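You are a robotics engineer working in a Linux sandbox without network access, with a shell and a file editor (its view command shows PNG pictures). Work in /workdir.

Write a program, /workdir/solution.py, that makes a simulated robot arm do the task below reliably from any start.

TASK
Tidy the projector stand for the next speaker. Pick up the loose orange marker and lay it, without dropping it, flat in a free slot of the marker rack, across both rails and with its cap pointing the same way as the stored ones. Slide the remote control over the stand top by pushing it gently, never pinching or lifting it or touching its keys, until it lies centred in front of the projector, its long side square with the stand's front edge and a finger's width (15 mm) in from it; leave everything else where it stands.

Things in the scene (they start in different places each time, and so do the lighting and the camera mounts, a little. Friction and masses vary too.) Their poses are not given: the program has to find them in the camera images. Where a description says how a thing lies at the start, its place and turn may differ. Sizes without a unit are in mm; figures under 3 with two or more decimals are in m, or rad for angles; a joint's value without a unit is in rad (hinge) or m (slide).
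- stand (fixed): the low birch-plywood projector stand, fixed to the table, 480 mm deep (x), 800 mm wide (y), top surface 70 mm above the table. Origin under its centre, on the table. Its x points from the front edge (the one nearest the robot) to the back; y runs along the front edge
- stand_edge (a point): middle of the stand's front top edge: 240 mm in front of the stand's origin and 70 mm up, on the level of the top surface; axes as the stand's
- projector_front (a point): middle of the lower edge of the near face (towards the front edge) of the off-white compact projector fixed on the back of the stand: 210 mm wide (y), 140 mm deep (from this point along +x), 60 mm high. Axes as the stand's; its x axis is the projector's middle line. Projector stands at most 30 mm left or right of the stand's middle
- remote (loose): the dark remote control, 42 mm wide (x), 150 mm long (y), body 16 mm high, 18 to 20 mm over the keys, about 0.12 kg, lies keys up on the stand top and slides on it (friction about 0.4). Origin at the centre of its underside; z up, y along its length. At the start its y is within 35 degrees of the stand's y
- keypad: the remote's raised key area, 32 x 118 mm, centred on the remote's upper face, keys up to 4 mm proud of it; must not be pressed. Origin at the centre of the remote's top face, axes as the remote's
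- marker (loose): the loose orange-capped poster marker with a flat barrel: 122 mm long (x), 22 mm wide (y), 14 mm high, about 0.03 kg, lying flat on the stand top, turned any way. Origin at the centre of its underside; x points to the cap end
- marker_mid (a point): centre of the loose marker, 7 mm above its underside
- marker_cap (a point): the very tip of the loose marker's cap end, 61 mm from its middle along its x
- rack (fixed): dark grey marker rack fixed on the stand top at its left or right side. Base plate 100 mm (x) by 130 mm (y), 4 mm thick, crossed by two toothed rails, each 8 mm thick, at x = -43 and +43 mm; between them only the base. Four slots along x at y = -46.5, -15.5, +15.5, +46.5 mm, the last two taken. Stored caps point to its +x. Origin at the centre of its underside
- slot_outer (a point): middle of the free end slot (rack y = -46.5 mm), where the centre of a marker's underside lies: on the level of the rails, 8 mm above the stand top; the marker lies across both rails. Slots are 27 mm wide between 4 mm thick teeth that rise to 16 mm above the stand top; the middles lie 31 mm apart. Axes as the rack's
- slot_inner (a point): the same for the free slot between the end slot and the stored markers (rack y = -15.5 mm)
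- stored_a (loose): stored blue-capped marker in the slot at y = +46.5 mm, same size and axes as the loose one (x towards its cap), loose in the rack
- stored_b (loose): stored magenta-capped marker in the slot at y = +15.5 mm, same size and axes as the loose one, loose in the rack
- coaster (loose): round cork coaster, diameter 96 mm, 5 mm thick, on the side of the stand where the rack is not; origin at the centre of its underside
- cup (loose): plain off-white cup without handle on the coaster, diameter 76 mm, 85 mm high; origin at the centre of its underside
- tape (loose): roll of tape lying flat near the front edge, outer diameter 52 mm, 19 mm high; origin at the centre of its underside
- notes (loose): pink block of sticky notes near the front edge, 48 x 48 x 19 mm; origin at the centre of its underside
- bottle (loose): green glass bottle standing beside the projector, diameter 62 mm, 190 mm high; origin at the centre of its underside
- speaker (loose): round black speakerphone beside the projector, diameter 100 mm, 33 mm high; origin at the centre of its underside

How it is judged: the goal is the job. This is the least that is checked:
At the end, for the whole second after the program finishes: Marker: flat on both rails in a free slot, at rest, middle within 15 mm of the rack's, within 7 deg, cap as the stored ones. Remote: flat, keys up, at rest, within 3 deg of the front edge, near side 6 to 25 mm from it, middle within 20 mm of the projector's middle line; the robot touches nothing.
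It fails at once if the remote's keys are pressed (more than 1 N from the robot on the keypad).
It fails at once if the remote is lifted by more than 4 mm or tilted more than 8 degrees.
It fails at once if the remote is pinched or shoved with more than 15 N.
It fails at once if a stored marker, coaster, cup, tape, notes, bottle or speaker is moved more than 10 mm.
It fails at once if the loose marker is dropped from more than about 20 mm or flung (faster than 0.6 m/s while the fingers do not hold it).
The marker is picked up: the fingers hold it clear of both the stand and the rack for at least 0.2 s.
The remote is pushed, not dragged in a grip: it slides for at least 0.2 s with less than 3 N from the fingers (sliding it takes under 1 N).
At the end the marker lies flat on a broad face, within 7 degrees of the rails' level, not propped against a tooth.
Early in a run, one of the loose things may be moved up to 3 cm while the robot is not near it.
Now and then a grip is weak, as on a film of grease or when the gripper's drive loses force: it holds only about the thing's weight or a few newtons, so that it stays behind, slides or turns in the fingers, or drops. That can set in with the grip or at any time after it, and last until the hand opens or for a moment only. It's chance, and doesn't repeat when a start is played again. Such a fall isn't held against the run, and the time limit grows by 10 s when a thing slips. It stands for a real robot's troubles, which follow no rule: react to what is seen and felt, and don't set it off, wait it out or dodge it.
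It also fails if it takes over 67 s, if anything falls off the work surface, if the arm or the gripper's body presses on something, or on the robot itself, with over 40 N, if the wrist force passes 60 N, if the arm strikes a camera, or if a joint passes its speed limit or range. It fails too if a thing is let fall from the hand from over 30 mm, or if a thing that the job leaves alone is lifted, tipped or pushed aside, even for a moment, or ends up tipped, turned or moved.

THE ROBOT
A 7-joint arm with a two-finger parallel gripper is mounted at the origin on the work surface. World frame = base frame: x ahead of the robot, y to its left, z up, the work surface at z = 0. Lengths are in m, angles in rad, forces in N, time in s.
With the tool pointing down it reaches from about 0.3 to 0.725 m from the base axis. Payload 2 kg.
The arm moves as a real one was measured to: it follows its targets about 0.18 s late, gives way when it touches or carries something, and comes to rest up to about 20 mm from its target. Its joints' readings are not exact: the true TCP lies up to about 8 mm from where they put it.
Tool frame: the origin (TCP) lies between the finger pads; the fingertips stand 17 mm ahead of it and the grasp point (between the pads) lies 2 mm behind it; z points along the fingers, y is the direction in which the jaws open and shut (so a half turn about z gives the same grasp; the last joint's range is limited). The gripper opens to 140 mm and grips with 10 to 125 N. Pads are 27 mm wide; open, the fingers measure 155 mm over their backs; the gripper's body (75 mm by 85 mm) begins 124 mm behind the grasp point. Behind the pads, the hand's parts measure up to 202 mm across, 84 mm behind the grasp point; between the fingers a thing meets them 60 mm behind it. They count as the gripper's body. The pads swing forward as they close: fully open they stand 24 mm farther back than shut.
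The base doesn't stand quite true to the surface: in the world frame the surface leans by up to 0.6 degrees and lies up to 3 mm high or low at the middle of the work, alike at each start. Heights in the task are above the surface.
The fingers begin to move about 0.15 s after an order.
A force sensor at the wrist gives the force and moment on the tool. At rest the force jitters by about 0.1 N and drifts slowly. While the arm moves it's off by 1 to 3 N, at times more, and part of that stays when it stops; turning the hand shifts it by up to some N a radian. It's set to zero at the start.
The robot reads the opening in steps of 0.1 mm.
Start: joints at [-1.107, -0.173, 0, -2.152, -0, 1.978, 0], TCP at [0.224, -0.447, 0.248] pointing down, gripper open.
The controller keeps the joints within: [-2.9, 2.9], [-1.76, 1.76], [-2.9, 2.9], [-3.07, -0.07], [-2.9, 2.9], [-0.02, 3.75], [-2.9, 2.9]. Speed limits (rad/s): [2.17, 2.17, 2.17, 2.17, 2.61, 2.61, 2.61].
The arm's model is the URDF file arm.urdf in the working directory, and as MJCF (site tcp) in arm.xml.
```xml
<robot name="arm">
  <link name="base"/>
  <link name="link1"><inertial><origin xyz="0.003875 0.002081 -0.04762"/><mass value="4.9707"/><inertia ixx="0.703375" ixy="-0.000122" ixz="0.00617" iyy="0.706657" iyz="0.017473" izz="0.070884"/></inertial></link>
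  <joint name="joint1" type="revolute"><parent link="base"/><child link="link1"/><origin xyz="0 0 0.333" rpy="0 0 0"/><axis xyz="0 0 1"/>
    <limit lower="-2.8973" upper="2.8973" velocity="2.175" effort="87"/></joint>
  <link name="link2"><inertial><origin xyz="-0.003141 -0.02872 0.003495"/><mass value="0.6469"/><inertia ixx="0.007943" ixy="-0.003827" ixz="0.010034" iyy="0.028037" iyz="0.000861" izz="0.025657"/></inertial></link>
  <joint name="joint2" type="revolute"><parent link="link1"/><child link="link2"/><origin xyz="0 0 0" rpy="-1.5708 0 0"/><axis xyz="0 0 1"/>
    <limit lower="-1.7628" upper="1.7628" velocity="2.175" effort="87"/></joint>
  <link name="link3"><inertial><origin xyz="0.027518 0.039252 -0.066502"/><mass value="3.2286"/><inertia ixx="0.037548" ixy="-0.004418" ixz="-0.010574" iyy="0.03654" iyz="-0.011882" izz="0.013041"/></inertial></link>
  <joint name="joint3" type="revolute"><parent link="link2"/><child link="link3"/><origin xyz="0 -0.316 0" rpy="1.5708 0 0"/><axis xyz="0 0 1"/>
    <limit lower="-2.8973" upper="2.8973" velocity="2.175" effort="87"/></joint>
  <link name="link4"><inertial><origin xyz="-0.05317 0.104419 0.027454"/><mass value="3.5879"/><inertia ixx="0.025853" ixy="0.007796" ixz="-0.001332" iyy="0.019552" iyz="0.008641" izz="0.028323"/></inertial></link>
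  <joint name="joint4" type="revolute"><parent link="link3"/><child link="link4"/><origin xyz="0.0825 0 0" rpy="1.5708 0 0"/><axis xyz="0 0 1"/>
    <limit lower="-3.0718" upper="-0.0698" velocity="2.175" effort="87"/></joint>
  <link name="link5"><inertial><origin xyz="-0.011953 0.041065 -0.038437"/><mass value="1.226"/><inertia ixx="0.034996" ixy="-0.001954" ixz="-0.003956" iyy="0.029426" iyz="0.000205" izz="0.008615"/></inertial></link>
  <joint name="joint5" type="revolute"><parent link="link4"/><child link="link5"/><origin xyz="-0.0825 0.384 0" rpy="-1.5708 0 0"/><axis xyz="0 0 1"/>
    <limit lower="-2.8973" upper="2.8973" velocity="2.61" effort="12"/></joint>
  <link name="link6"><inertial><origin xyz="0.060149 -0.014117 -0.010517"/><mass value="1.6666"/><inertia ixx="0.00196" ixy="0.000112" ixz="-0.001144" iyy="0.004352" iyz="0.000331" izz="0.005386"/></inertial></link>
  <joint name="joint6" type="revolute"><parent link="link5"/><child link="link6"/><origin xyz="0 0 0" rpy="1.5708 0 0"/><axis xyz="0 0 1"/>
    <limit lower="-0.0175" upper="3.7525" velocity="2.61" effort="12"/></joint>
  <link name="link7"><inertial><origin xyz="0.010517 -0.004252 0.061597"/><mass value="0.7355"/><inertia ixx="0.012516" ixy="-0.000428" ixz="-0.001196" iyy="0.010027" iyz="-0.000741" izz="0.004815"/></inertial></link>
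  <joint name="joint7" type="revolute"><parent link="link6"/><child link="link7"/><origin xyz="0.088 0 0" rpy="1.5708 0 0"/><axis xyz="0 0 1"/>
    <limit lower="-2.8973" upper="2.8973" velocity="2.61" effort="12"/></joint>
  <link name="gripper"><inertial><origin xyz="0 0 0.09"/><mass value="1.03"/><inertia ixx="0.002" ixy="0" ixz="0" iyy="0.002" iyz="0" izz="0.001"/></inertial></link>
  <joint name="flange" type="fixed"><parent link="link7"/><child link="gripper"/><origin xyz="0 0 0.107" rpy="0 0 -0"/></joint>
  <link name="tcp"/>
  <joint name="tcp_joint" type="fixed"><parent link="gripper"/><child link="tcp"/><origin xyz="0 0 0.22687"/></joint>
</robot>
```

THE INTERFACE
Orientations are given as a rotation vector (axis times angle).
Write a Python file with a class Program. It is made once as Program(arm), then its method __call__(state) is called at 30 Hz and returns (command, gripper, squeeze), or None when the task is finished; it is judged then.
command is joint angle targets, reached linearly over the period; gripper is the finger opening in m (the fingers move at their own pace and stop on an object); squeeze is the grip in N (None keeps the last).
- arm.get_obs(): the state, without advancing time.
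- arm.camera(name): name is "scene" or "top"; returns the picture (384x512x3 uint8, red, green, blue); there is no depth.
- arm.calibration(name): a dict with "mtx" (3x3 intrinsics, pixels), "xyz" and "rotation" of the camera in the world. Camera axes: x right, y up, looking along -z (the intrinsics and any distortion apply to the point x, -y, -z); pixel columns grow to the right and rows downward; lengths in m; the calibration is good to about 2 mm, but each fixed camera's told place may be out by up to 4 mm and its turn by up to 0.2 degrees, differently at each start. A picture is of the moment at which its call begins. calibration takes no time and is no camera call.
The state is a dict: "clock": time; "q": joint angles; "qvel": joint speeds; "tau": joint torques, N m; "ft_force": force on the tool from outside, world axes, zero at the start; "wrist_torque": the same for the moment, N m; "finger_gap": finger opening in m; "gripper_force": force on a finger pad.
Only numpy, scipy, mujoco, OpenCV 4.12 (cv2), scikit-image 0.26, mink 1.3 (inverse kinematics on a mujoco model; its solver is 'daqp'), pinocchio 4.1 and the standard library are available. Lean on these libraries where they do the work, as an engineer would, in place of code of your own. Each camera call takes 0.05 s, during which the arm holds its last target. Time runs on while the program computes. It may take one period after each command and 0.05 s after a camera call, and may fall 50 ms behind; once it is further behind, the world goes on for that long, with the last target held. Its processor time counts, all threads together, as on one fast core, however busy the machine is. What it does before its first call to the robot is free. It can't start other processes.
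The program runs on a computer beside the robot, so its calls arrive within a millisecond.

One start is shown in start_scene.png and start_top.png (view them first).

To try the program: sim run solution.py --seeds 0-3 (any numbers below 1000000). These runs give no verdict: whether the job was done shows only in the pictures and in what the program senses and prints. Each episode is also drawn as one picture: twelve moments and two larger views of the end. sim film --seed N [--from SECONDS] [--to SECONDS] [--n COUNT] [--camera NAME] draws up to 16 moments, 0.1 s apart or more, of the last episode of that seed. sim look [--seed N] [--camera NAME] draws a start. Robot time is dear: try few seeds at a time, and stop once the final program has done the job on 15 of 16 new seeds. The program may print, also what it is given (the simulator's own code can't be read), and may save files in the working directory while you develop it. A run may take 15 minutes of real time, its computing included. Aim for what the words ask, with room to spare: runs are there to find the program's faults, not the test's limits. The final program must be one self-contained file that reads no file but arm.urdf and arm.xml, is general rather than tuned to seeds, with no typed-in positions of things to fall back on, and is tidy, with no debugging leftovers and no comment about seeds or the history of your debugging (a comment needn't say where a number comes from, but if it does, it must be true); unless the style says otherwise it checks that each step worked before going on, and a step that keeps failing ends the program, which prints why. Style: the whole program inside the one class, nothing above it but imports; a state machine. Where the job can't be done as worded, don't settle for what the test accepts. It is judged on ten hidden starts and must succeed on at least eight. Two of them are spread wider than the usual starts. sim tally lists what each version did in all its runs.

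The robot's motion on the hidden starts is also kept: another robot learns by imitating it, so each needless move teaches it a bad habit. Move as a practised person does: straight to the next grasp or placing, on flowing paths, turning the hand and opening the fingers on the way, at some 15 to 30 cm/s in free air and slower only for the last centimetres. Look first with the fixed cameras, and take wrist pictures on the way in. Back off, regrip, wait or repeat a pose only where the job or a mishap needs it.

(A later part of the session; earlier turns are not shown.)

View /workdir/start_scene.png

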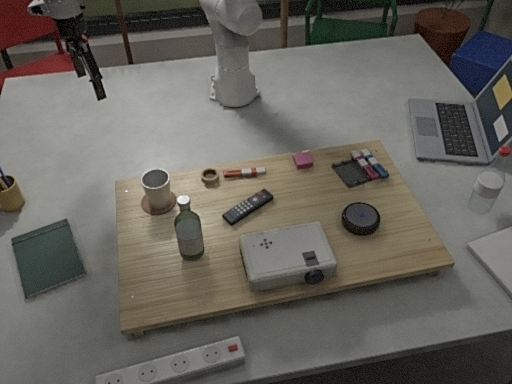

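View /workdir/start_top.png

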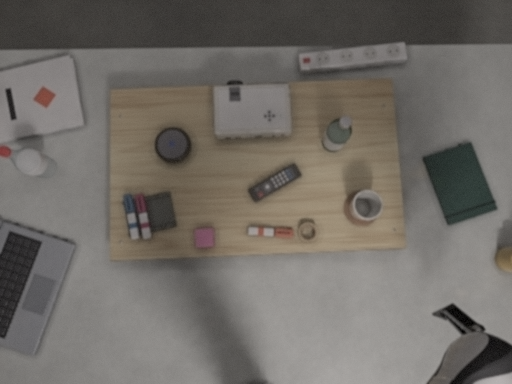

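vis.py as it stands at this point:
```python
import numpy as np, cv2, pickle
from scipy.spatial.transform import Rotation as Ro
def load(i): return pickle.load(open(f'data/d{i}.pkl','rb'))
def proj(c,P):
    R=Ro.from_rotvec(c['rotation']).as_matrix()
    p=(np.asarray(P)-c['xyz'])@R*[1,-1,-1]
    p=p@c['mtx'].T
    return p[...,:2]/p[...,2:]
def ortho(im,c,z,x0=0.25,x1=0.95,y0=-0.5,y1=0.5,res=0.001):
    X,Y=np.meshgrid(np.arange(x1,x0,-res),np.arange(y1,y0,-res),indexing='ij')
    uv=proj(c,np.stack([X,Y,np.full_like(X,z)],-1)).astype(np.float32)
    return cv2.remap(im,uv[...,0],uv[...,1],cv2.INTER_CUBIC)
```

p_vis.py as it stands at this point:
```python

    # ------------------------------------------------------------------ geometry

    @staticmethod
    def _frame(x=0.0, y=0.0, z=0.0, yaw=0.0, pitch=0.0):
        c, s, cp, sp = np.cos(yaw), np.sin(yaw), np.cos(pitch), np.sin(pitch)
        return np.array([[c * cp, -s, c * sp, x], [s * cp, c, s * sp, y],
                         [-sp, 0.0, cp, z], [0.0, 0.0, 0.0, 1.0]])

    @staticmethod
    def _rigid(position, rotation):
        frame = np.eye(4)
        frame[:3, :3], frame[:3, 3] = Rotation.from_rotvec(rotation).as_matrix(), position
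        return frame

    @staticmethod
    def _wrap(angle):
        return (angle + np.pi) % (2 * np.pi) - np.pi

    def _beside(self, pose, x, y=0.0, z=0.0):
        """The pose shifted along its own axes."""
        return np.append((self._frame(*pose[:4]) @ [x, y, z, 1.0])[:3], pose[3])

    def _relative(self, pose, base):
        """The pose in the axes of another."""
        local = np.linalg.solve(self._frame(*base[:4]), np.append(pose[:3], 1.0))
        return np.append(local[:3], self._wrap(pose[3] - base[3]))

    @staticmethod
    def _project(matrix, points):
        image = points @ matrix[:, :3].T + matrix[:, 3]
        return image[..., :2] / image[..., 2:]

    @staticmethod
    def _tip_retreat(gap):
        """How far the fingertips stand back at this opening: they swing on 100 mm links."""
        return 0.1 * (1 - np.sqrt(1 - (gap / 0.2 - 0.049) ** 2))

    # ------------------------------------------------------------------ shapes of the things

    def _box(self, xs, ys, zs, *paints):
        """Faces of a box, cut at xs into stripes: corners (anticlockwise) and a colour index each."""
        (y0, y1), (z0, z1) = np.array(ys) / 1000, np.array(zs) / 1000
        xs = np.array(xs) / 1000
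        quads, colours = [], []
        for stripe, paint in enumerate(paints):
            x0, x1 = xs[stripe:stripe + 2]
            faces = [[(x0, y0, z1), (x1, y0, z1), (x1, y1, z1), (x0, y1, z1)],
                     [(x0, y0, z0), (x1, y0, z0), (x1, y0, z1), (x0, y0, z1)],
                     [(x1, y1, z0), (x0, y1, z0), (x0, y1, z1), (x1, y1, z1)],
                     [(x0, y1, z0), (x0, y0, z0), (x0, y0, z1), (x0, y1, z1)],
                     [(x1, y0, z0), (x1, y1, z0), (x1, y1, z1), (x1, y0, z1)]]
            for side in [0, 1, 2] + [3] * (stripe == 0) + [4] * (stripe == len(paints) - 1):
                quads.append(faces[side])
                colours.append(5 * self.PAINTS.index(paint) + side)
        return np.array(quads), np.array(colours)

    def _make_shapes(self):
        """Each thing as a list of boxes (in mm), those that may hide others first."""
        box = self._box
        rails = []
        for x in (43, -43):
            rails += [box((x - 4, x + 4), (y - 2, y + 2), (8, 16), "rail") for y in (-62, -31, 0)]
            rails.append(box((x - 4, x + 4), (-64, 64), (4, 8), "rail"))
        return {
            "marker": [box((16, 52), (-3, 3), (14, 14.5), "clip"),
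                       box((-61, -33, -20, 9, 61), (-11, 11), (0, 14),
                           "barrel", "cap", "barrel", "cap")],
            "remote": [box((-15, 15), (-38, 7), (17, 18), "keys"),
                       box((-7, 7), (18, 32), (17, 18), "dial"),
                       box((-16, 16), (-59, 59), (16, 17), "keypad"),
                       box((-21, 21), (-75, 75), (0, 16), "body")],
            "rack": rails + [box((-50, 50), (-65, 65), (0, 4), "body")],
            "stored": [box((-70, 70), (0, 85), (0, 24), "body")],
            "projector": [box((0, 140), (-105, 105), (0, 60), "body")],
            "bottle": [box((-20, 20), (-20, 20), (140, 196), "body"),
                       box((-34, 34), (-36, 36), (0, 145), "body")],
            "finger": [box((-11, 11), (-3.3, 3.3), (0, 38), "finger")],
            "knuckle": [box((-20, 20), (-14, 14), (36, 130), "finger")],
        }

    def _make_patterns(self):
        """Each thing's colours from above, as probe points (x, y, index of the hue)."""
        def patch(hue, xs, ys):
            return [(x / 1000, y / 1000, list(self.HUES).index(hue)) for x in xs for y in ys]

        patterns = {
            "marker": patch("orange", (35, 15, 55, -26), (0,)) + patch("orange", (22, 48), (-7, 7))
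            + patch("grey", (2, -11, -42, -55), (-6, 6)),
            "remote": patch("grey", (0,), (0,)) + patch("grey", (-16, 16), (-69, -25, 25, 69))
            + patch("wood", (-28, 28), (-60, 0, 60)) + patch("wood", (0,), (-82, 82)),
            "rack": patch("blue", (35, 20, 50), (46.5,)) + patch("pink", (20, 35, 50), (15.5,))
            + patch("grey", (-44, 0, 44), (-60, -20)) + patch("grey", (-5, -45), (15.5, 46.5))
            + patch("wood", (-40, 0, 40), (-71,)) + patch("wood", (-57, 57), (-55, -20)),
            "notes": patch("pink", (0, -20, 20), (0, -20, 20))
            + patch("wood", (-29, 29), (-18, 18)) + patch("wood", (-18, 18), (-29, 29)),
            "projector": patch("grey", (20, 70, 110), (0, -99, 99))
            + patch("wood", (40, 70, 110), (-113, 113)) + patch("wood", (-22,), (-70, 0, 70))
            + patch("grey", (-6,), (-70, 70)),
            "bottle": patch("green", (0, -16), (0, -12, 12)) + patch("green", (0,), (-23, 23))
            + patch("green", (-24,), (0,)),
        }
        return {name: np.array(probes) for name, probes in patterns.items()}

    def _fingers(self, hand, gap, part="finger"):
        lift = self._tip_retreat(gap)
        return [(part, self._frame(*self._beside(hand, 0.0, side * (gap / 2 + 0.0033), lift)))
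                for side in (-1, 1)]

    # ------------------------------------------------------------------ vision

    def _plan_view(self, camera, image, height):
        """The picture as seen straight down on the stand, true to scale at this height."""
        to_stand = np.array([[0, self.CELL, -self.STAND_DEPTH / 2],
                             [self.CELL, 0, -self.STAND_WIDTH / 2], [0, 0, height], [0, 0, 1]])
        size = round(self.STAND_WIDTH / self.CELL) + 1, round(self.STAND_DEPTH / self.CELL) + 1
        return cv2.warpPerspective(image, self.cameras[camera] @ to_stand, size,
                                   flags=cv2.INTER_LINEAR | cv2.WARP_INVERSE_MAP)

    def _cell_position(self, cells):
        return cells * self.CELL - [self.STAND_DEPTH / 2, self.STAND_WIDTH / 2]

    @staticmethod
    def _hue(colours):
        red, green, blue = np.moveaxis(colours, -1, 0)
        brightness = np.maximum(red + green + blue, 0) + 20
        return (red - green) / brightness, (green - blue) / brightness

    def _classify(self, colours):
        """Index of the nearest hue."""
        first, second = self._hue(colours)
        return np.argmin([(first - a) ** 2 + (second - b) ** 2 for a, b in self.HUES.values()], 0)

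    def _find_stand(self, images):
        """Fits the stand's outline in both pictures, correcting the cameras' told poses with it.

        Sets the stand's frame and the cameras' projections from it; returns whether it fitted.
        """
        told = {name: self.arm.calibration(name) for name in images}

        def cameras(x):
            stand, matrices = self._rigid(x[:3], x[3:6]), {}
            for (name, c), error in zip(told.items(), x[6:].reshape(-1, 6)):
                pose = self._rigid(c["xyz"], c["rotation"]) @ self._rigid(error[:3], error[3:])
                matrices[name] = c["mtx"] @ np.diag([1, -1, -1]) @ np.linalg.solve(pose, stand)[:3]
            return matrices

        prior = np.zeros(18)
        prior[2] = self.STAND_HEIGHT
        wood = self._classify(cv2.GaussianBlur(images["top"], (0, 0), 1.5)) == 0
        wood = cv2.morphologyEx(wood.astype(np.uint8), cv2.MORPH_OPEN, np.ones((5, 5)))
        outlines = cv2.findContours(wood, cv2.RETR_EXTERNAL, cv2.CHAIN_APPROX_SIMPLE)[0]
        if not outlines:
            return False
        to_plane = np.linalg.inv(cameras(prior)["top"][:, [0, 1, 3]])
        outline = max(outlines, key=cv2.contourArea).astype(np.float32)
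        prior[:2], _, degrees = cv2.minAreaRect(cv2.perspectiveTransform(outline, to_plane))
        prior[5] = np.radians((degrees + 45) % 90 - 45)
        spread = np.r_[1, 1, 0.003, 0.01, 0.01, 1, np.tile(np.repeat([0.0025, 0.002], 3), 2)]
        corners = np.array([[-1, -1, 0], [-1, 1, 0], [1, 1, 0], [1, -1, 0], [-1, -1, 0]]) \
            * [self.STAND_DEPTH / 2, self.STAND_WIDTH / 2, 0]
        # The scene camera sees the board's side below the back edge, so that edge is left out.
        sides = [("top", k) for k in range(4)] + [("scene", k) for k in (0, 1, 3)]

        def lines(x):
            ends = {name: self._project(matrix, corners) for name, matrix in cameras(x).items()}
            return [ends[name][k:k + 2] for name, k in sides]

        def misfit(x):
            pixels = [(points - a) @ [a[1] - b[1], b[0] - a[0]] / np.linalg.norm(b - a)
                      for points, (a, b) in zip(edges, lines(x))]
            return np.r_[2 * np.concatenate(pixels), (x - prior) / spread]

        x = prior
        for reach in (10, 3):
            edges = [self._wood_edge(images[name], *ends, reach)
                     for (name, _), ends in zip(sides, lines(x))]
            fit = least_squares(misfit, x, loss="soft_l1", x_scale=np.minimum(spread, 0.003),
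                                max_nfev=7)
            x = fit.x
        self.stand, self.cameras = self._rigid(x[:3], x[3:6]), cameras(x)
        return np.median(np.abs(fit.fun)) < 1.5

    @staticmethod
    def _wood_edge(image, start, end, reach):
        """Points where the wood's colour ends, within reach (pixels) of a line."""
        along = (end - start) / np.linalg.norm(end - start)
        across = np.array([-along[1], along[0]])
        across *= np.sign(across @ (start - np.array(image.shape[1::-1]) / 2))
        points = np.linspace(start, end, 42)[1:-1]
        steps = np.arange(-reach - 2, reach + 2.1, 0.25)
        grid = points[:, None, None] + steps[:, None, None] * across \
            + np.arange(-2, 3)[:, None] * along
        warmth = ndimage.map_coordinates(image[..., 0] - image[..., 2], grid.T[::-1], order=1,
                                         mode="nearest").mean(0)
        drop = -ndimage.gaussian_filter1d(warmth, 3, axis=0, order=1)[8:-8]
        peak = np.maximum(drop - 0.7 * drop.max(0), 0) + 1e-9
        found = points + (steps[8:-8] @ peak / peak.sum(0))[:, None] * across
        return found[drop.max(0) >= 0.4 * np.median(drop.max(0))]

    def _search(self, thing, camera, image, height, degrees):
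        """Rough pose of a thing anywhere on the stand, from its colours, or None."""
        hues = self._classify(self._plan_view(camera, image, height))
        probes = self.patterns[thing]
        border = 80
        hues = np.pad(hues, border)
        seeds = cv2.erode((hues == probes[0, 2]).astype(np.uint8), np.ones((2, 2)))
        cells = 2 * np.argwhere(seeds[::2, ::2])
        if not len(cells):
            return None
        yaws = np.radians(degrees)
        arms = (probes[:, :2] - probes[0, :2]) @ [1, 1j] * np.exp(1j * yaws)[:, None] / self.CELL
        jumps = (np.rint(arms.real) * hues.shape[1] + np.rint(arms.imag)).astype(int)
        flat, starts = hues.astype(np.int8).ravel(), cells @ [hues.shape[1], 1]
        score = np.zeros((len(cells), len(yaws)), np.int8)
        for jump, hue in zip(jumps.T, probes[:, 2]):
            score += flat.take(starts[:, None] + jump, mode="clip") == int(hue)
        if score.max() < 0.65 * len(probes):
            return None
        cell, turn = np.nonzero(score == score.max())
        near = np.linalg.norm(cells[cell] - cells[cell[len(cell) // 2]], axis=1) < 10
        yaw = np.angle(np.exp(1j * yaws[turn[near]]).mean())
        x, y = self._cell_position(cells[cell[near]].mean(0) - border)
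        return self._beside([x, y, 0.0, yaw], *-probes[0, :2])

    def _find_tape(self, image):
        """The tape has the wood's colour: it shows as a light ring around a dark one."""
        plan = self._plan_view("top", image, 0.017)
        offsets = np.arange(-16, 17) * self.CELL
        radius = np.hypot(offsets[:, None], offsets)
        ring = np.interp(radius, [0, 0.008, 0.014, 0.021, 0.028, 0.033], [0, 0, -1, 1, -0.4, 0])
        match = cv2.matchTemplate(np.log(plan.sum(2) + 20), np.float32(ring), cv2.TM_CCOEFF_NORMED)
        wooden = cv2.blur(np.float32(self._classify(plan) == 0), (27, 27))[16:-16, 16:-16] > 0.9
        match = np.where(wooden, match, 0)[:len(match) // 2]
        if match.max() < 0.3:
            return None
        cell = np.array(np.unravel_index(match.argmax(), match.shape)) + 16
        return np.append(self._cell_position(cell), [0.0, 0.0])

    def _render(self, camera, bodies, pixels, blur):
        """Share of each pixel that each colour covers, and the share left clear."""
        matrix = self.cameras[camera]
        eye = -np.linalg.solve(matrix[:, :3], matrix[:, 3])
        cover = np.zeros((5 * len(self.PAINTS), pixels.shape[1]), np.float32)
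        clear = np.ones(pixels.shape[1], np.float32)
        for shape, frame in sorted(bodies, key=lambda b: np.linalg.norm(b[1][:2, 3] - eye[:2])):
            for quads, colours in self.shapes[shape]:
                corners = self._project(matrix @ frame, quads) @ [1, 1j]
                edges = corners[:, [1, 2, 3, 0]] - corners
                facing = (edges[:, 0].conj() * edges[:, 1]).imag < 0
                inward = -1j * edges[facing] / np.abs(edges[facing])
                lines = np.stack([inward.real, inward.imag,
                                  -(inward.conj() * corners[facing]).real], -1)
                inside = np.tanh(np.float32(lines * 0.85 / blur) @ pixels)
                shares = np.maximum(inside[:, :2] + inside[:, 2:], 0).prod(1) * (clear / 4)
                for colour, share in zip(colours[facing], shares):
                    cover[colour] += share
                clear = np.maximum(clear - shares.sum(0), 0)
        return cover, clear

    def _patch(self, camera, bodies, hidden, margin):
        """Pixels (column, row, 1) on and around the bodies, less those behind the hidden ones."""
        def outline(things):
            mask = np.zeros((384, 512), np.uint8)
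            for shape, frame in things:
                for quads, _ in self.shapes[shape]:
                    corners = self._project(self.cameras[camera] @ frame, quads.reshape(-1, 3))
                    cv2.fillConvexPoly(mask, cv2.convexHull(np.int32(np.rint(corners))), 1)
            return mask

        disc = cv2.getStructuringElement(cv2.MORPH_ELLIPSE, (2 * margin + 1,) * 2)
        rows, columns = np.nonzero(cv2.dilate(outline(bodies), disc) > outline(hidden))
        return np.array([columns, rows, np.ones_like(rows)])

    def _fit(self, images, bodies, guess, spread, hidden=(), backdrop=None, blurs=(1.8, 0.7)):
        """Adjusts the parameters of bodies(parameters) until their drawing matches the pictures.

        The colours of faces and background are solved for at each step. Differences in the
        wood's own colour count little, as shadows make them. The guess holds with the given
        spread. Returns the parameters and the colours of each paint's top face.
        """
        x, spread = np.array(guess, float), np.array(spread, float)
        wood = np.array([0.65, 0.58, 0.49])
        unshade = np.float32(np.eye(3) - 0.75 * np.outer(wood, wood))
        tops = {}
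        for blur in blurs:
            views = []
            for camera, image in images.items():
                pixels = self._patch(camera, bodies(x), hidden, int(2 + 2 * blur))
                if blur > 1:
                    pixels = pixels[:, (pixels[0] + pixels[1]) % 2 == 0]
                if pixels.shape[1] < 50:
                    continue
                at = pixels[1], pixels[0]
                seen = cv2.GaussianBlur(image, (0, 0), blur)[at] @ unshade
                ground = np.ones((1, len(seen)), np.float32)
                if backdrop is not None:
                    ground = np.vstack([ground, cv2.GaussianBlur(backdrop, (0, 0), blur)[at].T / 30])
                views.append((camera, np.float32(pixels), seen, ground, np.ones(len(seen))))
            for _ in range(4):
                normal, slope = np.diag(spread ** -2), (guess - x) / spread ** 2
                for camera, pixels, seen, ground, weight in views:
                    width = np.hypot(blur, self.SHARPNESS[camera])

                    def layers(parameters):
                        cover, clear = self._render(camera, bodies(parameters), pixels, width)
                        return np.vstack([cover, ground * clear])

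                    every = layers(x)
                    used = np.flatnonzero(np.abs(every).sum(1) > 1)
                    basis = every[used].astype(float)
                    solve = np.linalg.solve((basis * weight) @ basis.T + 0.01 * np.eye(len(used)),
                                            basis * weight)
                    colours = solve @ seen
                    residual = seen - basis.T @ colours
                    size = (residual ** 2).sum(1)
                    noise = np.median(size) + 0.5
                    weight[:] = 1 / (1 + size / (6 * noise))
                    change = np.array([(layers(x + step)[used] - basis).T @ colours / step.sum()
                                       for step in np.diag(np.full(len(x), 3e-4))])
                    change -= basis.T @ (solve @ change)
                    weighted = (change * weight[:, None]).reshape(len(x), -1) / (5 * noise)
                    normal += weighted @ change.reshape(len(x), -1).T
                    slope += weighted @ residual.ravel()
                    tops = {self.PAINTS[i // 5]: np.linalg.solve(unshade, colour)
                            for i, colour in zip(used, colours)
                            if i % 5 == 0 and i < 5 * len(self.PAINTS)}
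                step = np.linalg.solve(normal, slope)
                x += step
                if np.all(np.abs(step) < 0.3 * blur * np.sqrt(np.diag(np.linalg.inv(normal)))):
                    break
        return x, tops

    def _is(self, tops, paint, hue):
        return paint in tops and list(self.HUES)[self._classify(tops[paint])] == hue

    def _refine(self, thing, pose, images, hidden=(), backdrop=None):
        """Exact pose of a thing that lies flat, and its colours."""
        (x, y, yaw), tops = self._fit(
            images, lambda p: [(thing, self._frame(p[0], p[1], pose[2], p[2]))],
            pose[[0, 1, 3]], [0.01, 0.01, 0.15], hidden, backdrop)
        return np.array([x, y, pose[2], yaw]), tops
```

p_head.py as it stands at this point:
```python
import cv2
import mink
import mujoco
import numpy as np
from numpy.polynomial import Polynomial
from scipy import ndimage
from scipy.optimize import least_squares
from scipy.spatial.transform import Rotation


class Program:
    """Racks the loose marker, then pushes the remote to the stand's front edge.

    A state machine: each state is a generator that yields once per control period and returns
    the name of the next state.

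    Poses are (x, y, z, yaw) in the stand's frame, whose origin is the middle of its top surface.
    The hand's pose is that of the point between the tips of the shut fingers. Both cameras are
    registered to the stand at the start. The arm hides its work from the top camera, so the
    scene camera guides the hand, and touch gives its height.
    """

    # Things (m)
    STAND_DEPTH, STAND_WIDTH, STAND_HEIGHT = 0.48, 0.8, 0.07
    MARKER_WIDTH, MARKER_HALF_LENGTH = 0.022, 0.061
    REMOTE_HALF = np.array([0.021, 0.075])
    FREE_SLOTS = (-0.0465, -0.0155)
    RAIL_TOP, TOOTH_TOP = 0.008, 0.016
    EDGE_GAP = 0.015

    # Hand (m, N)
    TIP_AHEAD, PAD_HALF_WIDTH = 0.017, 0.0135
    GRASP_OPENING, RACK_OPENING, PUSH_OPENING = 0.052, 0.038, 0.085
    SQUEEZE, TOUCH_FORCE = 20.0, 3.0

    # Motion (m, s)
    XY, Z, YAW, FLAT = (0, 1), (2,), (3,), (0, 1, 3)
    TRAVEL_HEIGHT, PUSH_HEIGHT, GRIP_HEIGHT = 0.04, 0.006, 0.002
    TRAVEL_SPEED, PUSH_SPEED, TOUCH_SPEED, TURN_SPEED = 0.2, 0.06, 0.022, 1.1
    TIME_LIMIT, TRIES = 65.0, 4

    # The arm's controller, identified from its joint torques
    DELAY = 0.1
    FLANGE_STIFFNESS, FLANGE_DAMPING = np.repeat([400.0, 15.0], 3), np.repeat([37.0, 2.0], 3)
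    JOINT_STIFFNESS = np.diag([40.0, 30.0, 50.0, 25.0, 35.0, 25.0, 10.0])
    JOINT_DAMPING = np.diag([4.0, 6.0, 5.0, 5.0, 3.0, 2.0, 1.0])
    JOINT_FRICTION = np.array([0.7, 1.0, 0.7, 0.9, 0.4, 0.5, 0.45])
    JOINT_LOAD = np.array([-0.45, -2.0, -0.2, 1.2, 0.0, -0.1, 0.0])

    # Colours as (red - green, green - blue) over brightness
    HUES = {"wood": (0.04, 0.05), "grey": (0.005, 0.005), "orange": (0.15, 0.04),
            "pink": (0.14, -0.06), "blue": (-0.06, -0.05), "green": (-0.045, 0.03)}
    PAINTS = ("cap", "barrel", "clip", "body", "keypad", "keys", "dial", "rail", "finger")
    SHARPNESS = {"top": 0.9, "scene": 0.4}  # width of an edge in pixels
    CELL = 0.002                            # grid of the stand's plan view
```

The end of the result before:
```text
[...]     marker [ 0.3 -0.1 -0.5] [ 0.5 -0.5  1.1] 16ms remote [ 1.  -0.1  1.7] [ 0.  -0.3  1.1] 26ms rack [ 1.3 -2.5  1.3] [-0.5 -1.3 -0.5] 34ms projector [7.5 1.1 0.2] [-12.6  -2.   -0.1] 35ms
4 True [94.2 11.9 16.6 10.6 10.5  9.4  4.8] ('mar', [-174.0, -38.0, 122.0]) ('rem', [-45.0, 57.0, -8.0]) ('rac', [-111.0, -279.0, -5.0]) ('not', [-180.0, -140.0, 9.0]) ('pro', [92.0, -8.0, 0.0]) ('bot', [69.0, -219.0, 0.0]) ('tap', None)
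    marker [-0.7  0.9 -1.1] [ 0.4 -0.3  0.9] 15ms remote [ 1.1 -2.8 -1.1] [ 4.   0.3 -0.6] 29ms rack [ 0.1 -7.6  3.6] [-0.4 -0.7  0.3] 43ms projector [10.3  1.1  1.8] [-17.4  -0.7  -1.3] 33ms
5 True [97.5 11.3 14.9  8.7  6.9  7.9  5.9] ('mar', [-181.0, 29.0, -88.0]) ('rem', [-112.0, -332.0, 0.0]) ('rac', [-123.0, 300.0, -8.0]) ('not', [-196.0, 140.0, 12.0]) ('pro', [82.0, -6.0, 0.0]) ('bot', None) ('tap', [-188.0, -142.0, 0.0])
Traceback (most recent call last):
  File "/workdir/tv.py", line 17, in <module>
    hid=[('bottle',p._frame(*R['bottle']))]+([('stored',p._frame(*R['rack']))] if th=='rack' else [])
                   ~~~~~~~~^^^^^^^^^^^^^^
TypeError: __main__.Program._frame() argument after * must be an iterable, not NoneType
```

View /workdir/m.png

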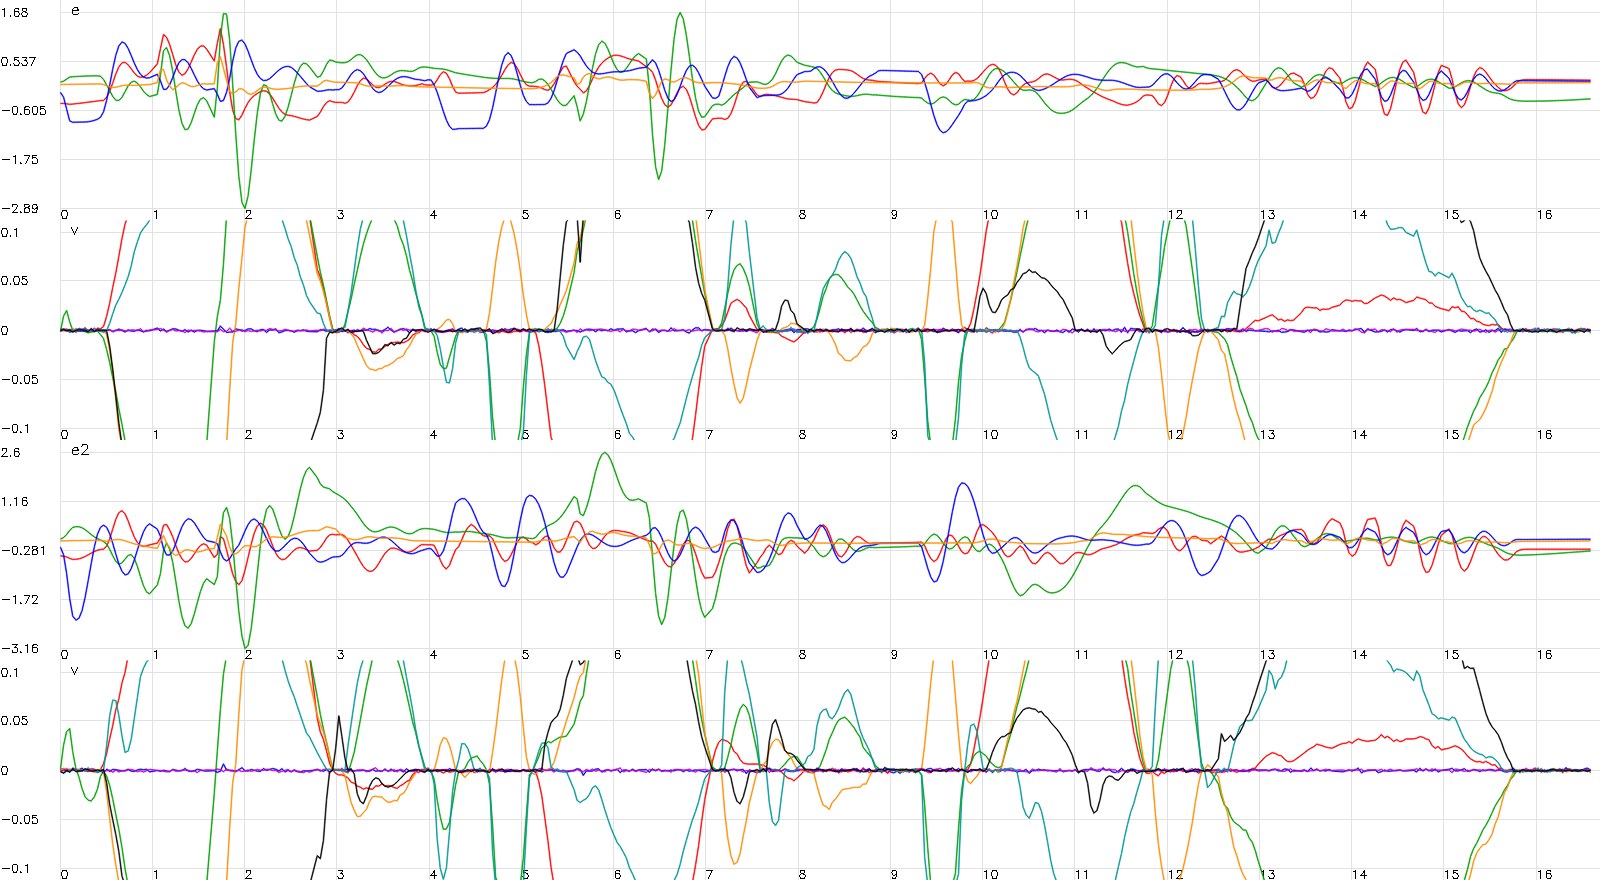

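```bash
cd /workdir; cat > tv2.py <<'E'
exec(open('p_head.py').read()+open('p_vis.py').read())
from vis import load
pal=np.uint8([[120,170,200],[128,128,128],[0,100,255],[200,0,255],[255,0,0],[0,160,0],[0,0,0]]); out=[]
for i in (0,2,4,5,6,8):
    d=load(i); p=Program(); p.arm=type('A',(),{'calibration':staticmethod(lambda n:d['cal'][n])})
    ims={n:np.float32(d['im'][n][0]) for n in('top','scene')}; p._find_stand(ims)
    pl=[p._plan_view(n,ims[n],.016) for n in ims]
    out.append(np.hstack([pal[p._classify(x)] for x in pl]+[np.uint8(np.clip(x[...,::-1]*1.4,0,255)) for x in pl])[::-1,::-1])
cv2.imwrite('m.png',np.vstack(out))
E
python tv2.py
```

View /workdir/m.png

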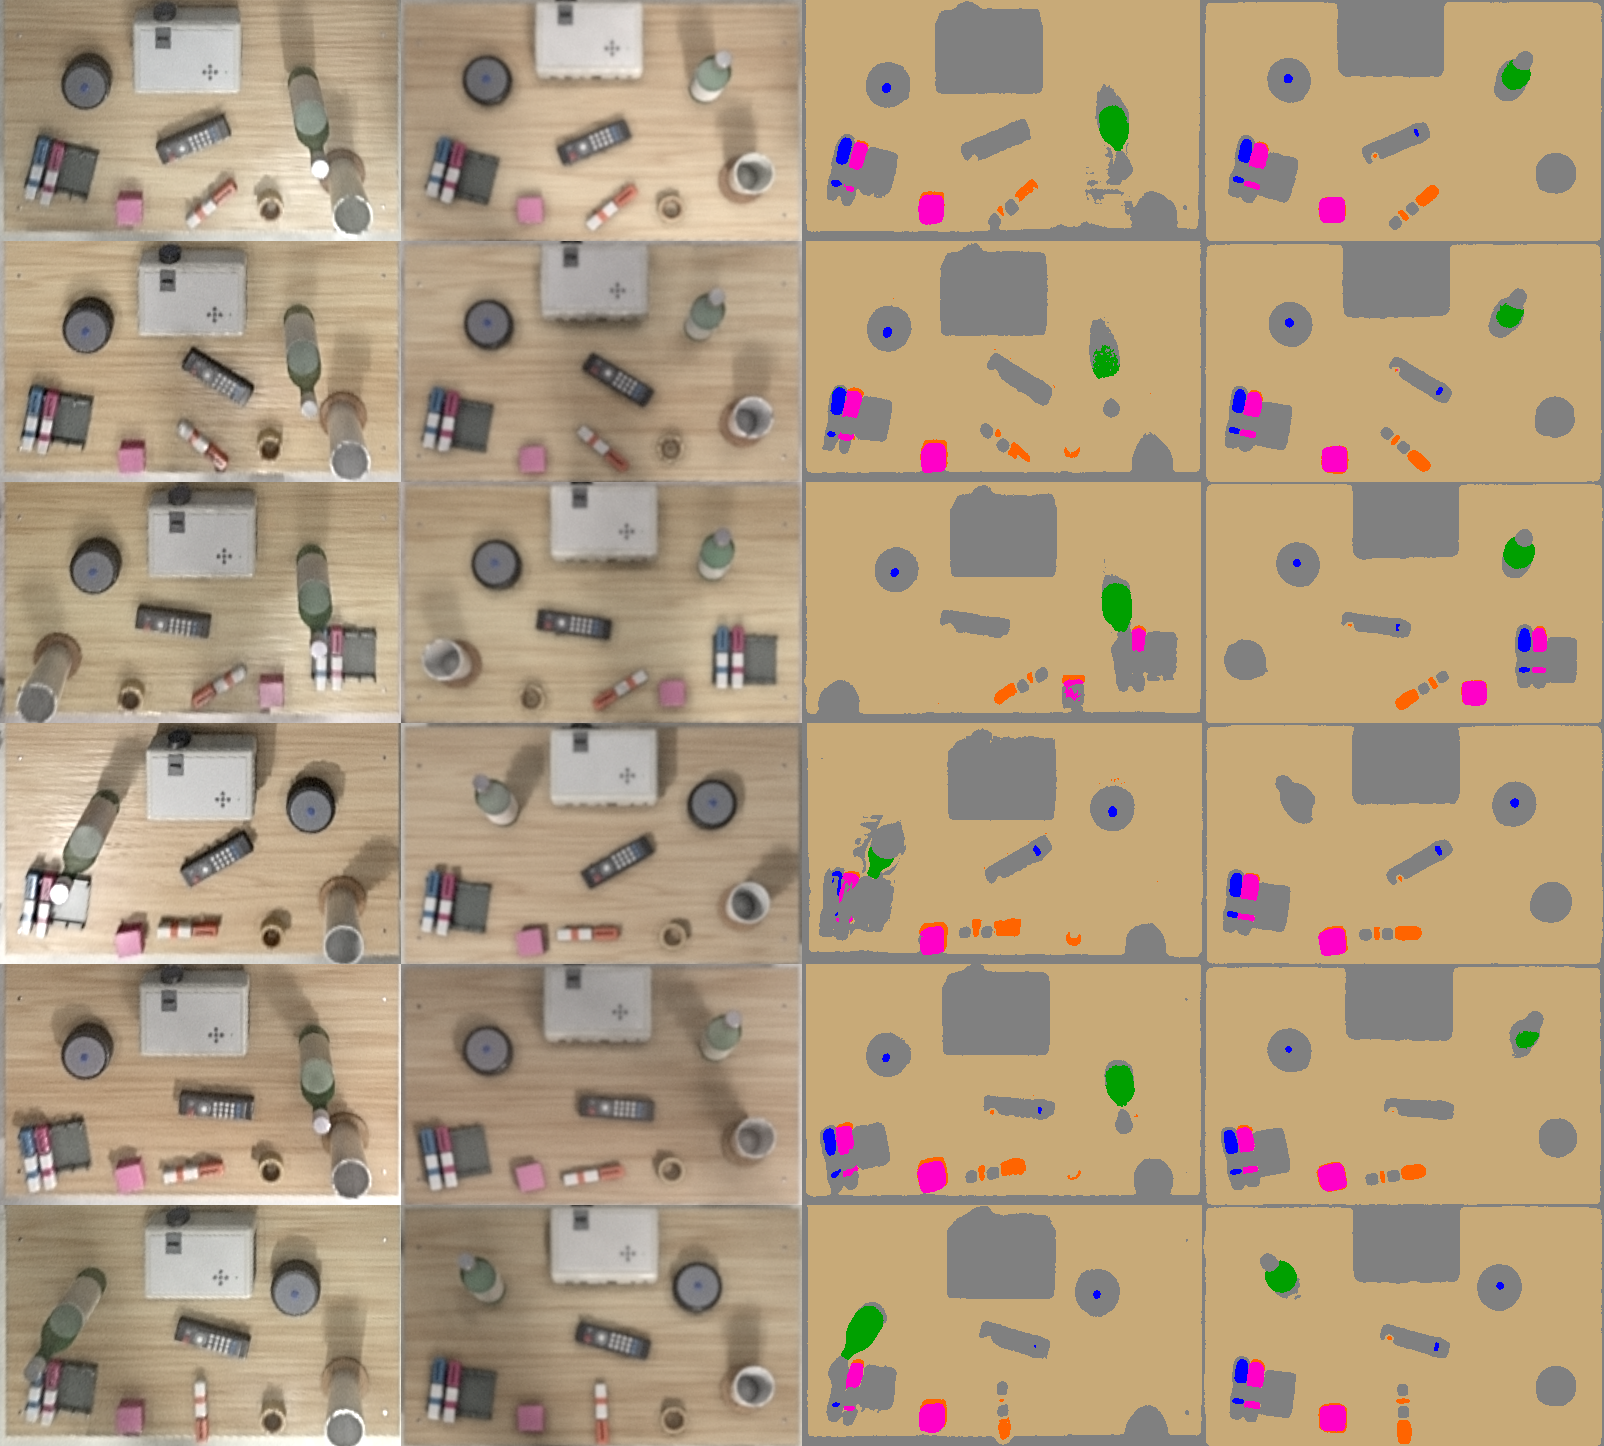

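```bash
cd /workdir; python - <<'E'
import re
s=open('p_vis.py').read()
s=s.replace('''patch("grey", (0,), (0,)) + patch("grey", (-16, 16), (-69, -25, 25, 69))
            + patch("wood", (-28, 28), (-60, 0, 60)) + patch("wood", (0,), (-82, 82)),''','''patch("grey", (0,), (0, -66, 66)) + patch("grey", (-13, 13), (-60, -20, 20, 60))
            + patch("wood", (-27, 27), (-60, -20, 20, 60)) + patch("wood", (0,), (-80, 80)),''')
s=s.replace('''patch("green", (0, -16), (0, -12, 12)) + patch("green", (0,), (-23, 23))
            + patch("green", (-24,), (0,)),''','''patch("grey", (0, -17, 17), (0, -17, 17)) + patch("grey", (0,), (-26, 26))
            + patch("wood", (0,), (-44, 44)) + patch("wood", (-56, 70), (0,)),''')
open('p_vis.py','w').write(s)
s=open('p_head.py').read()
s=s.replace(', "green": (-0.045, 0.03)','');open('p_head.py','w').write(s)
E
cat > tv3.py <<'E'
exec(open('p_head.py').read()+open('p_vis.py').read())
from vis import load
from scipy.special import erf
np.set_printoptions(suppress=True,precision=2,linewidth=200)
out=[]
for i in (0,1,4,5,6,8):
    d=load(i); p=Program(); p.arm=type('A',(),{'calibration':staticmethod(lambda n:d['cal'][n])})
    ims={n:np.float32(d['im'][n][0]) for n in('top','scene')}; p._find_stand(ims)
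    for n in ims:
      for A,B in(([-.1,.4,0],[.1,.4,0]),([-.24,-.2,0],[-.24,.2,0])):
        a,b=p._project(p.cameras[n],np.array([A,B])); t=(b-a)/np.linalg.norm(b-a); nn=np.array([-t[1],t[0]])
        yy,xx=np.mgrid[:384,:512]; u=np.dstack([xx,yy])-a; k=(u@t>0)&(u@t<np.linalg.norm(b-a))&(abs(u@nn)<6); s=(u@nn)[k]; c=ims[n][k]
        r=[least_squares(lambda x:x[2]+x[3]*erf((s-x[0])/x[1]/1.414)-y,[0,1,y.mean(),1]).x[[0,1,3]] for y in (c@[.3,.59,.11],c[:,0]-c[:,2])]
        print(i,n,*r)
d=load(1); im=np.float32(d['im']['scene'][0][150:230,190:410]); 
cv2.imwrite('m.png',cv2.resize(np.vstack([im.mean(2)*1.3,128+3*(im[...,0]-im[...,1]),100+4*(im[...,1]-im[...,2])]),None,fx=7,fy=7,interpolation=0))
E
python tv3.py
```

View /workdir/m.png

```text
0 top [1.58 0.43 1.45] [ 0.04  2.07 11.7 ]
0 top [0.64 0.54 7.67] [-0.09  2.11 14.42]
0 scene [ 8.2  -0.26 -0.39] [-0.06  1.89 12.78]
0 scene [ 92.39  54.43 -72.68] [-0.19  1.81 11.68]
1 top [ 0.85  0.79 -4.15] [ 0.07  2.11 16.28]
1 top [1.91 0.22 2.72] [ 0.01  2.15 14.57]
1 scene [  0.38   0.38 -13.  ] [ 0.11  1.91 20.89]
1 scene [  0.87   2.21 -11.89] [-0.04  1.86 19.64]
4 top [1.76 0.37 1.07] [ 0.02  2.12 12.34]
4 top [0.69 0.14 5.4 ] [-0.06  2.1  12.46]
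4 scene [-0.94  0.42 -3.21] [ 0.02  1.89 14.41]
4 scene [  0.62   0.41 -14.76] [ 0.    1.89 11.59]
5 top [-0.37  0.99 -6.87] [ 0.04  2.1  14.05]
5 top [-1.66  0.72 -5.42] [-0.1   2.1  14.18]
5 scene [-0.28  0.03 -6.01] [-0.05  1.87 13.74]
5 scene [  0.45   0.71 -15.45] [-0.04  1.86 16.11]
6 top [0.81 0.49 4.92] [ 0.    2.07 13.31]
6 top [-0.88  0.97 -9.02] [-0.05  2.13 14.63]
6 scene [0.78 0.14 4.23] [-0.04  1.89 17.19]
6 scene [  0.38   0.32 -18.15] [-0.    1.8  17.72]
8 top [-4.13  1.99 -5.26] [ 0.06  2.09 10.92]
8 top [-1.84  1.26 -4.53] [-0.01  2.12 12.6 ]
8 scene [ -0.21   0.35 -17.13] [-0.01  1.91 12.41]
8 scene [  0.37   0.37 -19.89] [-0.23  2.07 12.72]
[ WARN:0@1.683] global loadsave.cpp:1063 imwrite_ Unsupported depth image for selected encoder is fallbacked to CV_8U.
```

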